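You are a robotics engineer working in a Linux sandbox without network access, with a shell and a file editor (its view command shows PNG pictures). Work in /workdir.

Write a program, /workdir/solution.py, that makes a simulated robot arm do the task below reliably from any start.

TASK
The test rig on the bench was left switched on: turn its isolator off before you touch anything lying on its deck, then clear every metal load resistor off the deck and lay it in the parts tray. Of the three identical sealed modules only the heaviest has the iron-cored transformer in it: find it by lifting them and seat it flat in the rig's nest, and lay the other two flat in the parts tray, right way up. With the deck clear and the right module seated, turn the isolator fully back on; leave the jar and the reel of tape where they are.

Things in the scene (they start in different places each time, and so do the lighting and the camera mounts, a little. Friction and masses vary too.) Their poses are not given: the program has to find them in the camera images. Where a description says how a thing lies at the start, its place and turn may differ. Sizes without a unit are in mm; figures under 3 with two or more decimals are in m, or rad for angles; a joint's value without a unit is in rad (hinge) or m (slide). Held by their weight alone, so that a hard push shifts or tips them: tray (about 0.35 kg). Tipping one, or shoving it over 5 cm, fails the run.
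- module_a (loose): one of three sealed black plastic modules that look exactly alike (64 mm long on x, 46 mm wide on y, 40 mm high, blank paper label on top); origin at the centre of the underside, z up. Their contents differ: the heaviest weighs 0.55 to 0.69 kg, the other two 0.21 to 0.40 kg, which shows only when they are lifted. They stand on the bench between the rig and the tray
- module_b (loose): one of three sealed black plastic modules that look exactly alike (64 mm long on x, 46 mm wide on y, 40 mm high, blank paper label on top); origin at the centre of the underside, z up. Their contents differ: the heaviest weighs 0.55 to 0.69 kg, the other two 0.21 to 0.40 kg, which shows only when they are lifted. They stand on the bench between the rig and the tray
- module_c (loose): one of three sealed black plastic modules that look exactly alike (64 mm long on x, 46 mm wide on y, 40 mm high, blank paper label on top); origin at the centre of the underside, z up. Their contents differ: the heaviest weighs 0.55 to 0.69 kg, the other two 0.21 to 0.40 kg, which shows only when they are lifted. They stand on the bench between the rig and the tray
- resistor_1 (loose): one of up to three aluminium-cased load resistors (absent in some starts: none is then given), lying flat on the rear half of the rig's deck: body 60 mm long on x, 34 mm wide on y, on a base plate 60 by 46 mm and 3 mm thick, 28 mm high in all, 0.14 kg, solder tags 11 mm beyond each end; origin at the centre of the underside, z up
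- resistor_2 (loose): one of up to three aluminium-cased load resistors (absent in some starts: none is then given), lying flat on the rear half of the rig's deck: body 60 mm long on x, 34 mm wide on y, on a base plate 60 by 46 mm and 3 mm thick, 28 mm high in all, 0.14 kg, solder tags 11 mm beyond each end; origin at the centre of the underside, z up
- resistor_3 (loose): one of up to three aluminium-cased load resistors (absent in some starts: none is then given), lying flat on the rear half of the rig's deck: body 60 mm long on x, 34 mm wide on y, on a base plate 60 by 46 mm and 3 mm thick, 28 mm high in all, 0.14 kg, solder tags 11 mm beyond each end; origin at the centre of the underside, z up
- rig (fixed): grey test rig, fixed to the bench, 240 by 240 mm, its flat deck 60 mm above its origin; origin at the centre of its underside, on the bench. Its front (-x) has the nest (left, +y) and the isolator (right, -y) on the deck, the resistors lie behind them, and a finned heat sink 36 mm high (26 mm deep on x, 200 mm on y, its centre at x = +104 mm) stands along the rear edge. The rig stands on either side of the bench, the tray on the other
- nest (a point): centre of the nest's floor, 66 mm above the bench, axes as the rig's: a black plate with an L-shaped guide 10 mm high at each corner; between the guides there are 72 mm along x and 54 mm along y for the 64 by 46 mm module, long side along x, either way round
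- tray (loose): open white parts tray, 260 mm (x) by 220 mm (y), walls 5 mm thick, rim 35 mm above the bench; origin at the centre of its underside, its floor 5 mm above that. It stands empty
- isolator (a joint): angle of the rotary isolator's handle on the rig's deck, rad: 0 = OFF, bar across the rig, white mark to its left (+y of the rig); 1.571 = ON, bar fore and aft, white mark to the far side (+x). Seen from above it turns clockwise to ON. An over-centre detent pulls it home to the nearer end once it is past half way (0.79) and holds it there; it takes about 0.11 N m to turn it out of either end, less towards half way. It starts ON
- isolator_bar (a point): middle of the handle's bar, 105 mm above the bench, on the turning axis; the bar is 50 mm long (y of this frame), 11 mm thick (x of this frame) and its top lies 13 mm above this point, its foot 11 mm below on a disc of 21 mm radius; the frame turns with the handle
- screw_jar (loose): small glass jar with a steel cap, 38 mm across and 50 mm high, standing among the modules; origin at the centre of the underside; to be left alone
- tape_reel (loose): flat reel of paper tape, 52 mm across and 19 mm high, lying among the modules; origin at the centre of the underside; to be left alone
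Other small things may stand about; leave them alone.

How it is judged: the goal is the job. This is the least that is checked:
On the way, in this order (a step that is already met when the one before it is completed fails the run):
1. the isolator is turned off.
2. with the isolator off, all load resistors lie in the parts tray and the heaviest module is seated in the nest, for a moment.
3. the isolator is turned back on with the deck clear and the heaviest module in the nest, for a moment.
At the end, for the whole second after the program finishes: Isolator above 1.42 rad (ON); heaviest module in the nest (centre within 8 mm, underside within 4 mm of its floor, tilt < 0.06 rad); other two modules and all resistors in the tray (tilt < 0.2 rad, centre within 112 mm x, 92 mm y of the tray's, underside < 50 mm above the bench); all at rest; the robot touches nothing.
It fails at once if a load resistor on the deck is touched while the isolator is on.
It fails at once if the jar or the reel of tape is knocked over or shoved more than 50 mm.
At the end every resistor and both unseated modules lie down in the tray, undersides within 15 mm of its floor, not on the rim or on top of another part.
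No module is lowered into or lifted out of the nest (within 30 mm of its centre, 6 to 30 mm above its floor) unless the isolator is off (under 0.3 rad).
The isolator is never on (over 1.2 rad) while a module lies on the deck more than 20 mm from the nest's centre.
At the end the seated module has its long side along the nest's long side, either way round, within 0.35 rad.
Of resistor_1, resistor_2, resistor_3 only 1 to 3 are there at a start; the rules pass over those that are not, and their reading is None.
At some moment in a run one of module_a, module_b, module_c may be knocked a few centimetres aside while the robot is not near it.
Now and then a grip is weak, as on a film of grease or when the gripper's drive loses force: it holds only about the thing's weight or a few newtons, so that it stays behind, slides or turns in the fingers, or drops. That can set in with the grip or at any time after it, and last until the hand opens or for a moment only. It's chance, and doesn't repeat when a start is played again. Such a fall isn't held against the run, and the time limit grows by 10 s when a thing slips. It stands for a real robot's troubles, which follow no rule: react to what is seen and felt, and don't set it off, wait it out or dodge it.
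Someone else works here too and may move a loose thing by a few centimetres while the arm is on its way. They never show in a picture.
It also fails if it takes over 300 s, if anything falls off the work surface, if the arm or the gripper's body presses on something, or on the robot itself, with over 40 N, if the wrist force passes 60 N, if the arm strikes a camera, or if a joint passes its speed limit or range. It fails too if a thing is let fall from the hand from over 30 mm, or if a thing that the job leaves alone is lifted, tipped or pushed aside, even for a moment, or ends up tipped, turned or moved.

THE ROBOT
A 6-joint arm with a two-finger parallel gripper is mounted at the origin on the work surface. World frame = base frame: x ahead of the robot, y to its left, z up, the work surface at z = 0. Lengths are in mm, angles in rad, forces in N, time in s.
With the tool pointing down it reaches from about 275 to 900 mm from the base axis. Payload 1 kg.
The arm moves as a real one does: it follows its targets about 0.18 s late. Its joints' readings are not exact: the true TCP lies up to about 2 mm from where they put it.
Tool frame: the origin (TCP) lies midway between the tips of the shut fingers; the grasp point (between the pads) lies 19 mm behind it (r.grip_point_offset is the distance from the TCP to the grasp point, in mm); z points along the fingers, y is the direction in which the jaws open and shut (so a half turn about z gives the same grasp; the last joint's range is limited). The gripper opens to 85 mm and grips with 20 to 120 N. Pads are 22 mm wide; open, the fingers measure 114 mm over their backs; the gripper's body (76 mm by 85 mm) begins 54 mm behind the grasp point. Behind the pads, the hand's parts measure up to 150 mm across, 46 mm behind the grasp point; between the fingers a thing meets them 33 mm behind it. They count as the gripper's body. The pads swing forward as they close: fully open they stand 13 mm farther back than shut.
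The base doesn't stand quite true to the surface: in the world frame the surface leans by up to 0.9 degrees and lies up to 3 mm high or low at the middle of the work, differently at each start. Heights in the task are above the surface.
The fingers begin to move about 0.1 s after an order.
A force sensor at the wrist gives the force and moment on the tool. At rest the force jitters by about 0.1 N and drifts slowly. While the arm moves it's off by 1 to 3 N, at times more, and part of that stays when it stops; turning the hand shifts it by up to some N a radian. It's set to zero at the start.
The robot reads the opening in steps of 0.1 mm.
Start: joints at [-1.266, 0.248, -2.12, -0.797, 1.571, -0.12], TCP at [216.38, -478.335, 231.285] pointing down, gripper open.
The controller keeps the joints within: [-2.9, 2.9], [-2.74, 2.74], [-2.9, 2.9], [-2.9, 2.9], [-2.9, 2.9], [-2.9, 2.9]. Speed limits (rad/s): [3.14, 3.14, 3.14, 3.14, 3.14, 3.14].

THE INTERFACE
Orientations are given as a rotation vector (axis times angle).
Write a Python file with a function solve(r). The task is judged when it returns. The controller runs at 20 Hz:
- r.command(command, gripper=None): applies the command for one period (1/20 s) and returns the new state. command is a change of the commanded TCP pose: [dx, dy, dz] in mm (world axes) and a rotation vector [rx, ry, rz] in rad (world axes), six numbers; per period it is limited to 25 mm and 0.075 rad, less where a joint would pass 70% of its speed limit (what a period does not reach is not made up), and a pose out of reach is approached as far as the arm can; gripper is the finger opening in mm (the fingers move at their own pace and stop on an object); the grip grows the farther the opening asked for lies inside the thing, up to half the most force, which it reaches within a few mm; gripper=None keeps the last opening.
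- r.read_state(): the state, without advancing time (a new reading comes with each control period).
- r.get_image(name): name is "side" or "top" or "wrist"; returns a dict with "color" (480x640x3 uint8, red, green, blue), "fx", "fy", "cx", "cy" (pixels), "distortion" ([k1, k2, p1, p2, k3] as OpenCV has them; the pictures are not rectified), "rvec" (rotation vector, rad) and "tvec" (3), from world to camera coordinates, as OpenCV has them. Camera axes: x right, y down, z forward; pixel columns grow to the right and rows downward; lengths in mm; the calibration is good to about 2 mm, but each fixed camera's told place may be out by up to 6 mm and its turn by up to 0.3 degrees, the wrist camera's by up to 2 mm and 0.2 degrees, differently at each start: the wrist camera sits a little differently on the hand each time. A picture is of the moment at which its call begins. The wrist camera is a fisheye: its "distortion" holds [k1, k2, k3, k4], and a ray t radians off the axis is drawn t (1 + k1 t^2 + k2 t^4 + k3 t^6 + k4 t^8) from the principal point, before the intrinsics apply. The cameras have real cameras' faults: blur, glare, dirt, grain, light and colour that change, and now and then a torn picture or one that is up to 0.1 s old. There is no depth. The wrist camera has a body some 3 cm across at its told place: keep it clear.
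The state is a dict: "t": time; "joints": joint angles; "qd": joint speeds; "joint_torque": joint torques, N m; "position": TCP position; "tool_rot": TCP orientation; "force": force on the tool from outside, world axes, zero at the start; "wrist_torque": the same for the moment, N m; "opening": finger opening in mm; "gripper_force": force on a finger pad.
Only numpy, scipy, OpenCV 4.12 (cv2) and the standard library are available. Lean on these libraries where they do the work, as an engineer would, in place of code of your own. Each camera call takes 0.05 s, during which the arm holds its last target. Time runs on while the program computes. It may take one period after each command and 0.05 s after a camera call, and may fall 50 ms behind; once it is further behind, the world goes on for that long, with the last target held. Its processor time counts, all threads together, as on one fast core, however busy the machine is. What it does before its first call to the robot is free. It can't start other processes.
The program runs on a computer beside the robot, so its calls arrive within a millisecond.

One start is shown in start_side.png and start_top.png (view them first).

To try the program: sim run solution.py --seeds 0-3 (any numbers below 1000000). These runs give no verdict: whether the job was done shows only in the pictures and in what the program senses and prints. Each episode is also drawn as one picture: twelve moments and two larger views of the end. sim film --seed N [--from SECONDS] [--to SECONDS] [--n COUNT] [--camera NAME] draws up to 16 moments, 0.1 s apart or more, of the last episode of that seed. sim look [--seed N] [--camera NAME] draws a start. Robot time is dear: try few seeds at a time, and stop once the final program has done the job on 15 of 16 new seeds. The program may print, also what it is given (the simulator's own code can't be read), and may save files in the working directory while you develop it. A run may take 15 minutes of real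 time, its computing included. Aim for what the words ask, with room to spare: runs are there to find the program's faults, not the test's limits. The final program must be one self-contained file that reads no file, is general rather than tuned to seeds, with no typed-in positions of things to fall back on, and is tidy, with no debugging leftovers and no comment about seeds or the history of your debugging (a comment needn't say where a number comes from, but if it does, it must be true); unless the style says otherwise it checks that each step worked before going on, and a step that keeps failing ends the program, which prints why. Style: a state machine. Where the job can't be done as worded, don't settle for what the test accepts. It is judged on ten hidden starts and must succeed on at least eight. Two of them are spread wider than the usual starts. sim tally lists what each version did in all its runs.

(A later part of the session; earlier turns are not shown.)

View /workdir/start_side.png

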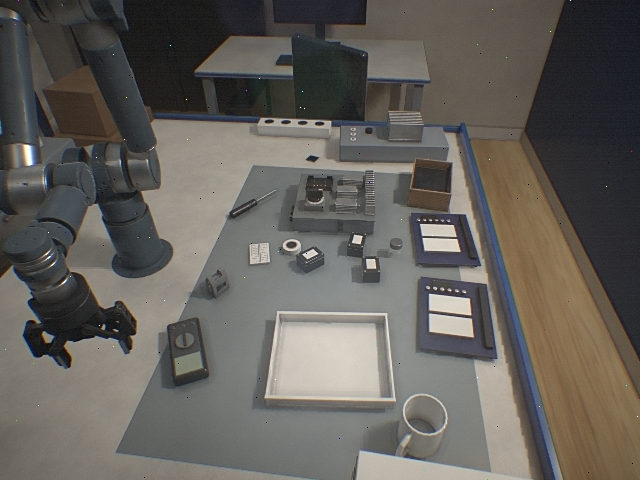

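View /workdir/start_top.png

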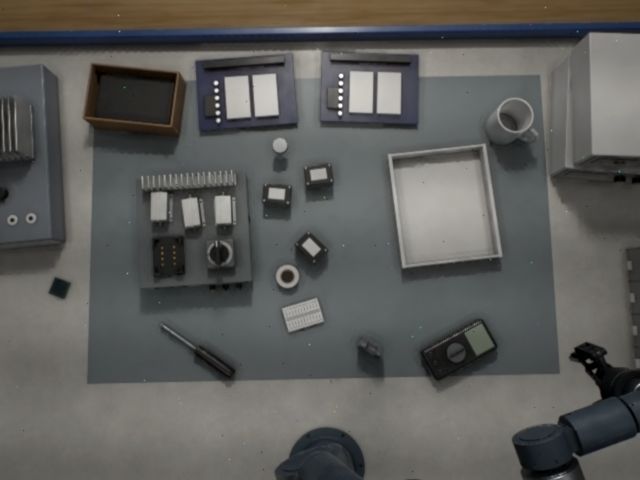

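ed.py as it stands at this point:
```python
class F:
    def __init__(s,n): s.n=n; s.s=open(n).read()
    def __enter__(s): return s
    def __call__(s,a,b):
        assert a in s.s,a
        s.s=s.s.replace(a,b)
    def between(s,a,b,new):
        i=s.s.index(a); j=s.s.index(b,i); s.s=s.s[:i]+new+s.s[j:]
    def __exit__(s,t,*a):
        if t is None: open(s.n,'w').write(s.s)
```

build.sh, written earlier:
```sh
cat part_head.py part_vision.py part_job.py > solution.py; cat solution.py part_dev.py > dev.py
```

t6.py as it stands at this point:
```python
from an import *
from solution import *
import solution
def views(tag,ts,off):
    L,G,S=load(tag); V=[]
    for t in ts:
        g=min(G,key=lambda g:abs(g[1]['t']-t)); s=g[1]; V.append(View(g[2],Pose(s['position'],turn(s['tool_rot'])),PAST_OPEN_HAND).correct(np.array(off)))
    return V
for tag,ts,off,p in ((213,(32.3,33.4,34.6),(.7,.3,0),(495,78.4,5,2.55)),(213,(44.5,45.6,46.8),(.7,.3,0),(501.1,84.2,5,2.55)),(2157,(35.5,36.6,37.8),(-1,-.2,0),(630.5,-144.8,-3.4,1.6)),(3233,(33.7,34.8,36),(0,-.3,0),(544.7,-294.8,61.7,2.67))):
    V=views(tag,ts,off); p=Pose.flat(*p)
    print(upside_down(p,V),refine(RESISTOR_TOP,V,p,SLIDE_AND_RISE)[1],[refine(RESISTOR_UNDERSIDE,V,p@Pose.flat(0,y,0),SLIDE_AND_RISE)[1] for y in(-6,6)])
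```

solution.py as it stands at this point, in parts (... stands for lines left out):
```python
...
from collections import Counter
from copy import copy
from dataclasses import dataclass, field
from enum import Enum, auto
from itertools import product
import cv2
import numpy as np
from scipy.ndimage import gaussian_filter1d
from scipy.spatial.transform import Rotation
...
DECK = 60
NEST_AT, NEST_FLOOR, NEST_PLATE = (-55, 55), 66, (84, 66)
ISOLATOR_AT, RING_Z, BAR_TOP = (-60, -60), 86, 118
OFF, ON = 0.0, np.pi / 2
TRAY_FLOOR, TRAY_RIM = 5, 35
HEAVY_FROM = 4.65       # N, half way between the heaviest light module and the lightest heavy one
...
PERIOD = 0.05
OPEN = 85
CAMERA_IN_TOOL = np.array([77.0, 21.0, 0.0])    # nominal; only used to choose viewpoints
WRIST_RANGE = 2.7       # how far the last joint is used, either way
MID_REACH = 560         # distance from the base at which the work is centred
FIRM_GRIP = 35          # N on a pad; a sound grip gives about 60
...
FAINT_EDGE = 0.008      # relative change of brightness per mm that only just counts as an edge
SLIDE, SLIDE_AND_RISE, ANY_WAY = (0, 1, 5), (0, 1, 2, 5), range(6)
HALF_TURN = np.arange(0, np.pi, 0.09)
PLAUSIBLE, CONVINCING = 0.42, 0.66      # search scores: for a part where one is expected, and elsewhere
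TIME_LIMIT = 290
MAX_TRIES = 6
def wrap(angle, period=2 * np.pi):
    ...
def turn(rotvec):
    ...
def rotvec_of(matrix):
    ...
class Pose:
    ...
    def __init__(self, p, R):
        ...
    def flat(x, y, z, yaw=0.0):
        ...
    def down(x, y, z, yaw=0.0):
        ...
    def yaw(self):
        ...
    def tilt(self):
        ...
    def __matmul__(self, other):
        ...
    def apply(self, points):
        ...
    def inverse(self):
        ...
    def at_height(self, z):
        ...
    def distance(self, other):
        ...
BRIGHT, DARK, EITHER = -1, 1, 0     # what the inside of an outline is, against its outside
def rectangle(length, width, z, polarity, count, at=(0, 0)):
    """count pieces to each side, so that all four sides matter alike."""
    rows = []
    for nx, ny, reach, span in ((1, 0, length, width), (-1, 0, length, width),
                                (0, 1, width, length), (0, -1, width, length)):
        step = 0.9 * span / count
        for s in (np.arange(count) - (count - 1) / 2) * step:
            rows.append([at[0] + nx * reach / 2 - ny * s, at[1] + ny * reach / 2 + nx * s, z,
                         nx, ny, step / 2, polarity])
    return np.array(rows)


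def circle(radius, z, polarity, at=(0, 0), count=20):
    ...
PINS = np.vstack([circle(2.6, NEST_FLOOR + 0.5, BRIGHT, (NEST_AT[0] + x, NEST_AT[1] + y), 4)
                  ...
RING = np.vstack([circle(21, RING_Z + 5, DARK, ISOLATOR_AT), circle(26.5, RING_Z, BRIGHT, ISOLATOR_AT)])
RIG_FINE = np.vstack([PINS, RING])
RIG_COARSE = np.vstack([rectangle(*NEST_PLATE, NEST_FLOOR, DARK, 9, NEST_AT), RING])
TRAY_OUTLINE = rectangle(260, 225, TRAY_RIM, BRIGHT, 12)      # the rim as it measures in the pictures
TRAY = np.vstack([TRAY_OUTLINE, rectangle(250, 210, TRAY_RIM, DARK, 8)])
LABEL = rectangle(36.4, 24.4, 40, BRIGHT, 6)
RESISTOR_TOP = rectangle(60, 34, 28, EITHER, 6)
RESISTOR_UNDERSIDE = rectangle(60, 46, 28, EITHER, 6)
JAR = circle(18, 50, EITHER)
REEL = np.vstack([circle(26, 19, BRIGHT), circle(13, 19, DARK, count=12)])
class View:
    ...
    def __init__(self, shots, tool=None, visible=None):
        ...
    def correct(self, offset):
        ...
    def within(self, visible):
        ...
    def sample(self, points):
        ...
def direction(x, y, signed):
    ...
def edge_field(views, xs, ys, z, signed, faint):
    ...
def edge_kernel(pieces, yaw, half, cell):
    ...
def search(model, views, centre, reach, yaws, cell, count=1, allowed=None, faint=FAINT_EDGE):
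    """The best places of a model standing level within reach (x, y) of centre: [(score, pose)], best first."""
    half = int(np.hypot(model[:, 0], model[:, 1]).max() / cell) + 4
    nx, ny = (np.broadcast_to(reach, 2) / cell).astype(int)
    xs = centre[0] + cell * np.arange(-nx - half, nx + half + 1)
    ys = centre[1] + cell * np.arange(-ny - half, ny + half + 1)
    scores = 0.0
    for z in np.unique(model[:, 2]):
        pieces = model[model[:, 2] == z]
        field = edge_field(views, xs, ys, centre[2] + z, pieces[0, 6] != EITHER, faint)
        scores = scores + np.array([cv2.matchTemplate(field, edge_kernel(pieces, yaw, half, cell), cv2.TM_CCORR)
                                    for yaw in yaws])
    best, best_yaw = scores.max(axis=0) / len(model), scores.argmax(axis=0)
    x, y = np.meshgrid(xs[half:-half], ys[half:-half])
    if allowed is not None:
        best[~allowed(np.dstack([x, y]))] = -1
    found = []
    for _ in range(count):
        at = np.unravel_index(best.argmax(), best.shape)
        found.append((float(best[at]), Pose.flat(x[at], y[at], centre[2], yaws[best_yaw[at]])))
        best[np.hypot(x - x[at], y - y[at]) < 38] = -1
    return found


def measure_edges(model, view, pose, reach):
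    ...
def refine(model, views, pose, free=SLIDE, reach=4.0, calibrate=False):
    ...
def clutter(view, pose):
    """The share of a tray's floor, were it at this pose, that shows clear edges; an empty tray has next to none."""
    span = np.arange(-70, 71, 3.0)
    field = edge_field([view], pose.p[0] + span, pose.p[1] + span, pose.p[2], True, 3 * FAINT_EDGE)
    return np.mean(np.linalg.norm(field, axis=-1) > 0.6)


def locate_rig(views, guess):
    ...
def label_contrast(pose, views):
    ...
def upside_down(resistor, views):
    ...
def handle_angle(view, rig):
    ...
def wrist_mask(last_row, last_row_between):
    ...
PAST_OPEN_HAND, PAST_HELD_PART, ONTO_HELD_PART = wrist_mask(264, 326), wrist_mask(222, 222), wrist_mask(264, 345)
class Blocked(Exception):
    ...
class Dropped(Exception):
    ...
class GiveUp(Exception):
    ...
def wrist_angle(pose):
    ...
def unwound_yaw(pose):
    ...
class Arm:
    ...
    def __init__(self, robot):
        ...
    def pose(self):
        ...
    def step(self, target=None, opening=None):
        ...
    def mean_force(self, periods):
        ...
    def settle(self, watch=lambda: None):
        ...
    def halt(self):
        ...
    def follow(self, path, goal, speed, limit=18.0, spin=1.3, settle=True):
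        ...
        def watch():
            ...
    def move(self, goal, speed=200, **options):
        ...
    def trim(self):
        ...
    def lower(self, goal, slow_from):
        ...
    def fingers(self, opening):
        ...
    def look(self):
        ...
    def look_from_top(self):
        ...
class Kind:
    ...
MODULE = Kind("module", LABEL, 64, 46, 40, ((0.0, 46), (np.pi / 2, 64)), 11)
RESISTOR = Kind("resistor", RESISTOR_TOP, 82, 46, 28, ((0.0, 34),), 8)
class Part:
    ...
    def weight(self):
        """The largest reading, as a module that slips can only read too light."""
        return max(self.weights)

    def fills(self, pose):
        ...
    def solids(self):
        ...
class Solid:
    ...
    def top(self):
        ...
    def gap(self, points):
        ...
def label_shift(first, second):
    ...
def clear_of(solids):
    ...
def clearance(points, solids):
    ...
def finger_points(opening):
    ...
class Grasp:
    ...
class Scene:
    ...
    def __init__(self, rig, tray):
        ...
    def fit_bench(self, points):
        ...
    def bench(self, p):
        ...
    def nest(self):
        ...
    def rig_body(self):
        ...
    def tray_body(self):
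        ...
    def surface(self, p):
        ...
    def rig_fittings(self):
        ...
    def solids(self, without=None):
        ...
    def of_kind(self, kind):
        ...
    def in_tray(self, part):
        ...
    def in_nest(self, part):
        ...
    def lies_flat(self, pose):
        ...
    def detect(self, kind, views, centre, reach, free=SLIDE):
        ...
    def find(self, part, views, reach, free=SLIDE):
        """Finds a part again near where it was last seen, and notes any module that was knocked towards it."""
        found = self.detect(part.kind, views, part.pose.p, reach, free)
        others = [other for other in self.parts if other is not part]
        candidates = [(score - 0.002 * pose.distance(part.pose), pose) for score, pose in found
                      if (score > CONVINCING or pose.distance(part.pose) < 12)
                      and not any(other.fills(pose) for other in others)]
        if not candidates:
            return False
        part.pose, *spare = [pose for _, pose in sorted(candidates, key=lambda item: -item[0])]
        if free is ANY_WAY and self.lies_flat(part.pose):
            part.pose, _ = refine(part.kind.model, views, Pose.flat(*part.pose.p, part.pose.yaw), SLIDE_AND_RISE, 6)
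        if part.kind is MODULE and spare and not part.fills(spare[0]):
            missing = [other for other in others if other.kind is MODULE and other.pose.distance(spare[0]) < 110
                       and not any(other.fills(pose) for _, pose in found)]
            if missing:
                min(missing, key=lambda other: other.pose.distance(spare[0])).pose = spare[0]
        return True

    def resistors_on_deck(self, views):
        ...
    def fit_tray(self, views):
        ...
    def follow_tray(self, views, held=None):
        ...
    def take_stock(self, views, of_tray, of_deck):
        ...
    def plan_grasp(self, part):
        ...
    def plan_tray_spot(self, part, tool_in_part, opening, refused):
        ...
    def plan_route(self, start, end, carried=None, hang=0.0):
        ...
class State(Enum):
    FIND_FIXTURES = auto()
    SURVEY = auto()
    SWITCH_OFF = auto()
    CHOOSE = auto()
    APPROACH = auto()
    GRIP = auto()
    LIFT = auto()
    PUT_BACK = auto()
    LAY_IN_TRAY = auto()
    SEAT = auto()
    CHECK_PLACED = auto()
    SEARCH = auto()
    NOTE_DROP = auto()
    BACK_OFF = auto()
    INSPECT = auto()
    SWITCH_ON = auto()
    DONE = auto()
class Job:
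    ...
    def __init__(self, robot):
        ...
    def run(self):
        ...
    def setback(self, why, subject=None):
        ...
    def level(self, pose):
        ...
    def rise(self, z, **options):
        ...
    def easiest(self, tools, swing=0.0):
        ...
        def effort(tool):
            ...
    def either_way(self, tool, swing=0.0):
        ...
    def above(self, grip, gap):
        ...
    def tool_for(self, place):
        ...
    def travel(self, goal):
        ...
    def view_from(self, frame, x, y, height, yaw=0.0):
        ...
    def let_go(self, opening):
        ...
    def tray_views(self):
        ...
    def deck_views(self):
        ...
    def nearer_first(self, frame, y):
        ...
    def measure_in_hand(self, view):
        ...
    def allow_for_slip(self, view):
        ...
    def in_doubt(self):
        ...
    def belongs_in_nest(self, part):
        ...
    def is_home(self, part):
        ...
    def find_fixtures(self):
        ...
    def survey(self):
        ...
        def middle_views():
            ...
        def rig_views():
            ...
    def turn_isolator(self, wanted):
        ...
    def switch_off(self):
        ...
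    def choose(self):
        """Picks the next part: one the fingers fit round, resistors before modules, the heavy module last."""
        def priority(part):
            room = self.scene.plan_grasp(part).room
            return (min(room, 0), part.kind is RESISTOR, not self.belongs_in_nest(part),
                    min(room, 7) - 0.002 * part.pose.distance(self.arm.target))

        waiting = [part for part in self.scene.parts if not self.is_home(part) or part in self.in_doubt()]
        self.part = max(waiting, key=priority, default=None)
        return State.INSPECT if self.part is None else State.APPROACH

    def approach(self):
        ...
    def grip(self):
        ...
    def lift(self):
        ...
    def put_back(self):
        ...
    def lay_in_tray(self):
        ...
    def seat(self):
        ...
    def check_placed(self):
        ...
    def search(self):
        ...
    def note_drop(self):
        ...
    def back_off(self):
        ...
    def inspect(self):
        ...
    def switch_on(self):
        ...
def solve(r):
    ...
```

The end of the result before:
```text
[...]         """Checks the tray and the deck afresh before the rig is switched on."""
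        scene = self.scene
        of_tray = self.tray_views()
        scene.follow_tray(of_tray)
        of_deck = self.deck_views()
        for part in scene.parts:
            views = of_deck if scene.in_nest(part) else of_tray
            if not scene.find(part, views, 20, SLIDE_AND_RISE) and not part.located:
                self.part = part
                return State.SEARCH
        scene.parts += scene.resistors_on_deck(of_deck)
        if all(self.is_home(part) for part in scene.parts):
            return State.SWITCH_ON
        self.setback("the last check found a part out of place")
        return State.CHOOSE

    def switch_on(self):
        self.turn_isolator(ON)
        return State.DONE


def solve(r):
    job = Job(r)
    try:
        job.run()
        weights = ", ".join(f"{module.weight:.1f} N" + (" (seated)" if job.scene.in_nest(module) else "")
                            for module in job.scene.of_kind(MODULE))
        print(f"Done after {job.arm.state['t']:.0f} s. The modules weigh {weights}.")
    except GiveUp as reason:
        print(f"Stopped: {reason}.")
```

```bash
cd /workdir; grep -A3 '^25.5 approach' data/3103.txt | cut -c1-170; python3 - <<'E'
from ed import F
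with F('part_job.py') as r:
    r('''        """The largest reading, as a module that slips can only read too light."""
        return max(self.weights)''','''        """The latest reading, which holds even if two look-alikes were mixed up before it."""
        return self.weights[-1]''')
    r("resistors before modules, the heavy module last.","resistors first, a module known to be heavy last.")
    r('''        candidates = [(score - 0.002 * pose.distance(part.pose), pose) for score, pose in found
                      if (score > CONVINCING or pose.distance(part.pose) < 12)
                      and not any(other.fills(pose) for other in others)]
        if not candidates:
            return False
''','''        candidates = [(score - 0.002 * pose.distance(part.pose), pose) for score, pose in found
                      if (score > CONVINCING or pose.distance(part.pose) < 12)
                      and not any(other.fills(pose) for other in others)]
        if not candidates:
            return False
        if free is SLIDE and max(merit for merit, _ in candidates) < 0.5:
            return True     # a faint match in one view confirms the part but is no better than the known pose
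''') if False else None
with F('part_vision.py') as r:
    r("        field = edge_field(views","        edges = edge_field(views"); r("matchTemplate(field,","matchTemplate(edges,")
    r("    field = edge_field([view]","    edges = edge_field([view]"); r("np.linalg.norm(field,","np.linalg.norm(edges,")
    r('"""count pieces to each side, so that all four sides matter alike."""','"""An outline with count pieces to each side, so that all four sides matter alike."""')
E
sh build.sh; awk 'length>120' solution.py; python3 -c "import solution"
```

```text
25.5 approach resistor(526.9,-350.4,62.7 y0.10 t0.00) 
    search RESISTOR_TOP ['0.85(524.9,-356.4,62.4 y0.00 t0.00)', '0.55(478.9,-338.4,62.4 y1.71 t0.00)', '0.51(554.9,-296.4,62.4 y1.71 t0.00)']
    refine RESISTOR_TOP (526.5,-355.3,62.4 y-0.04 t0.00) 0.58
    refine RESISTOR_TOP (478.9,-338.1,62.4 y1.82 t0.00) 0.43
```

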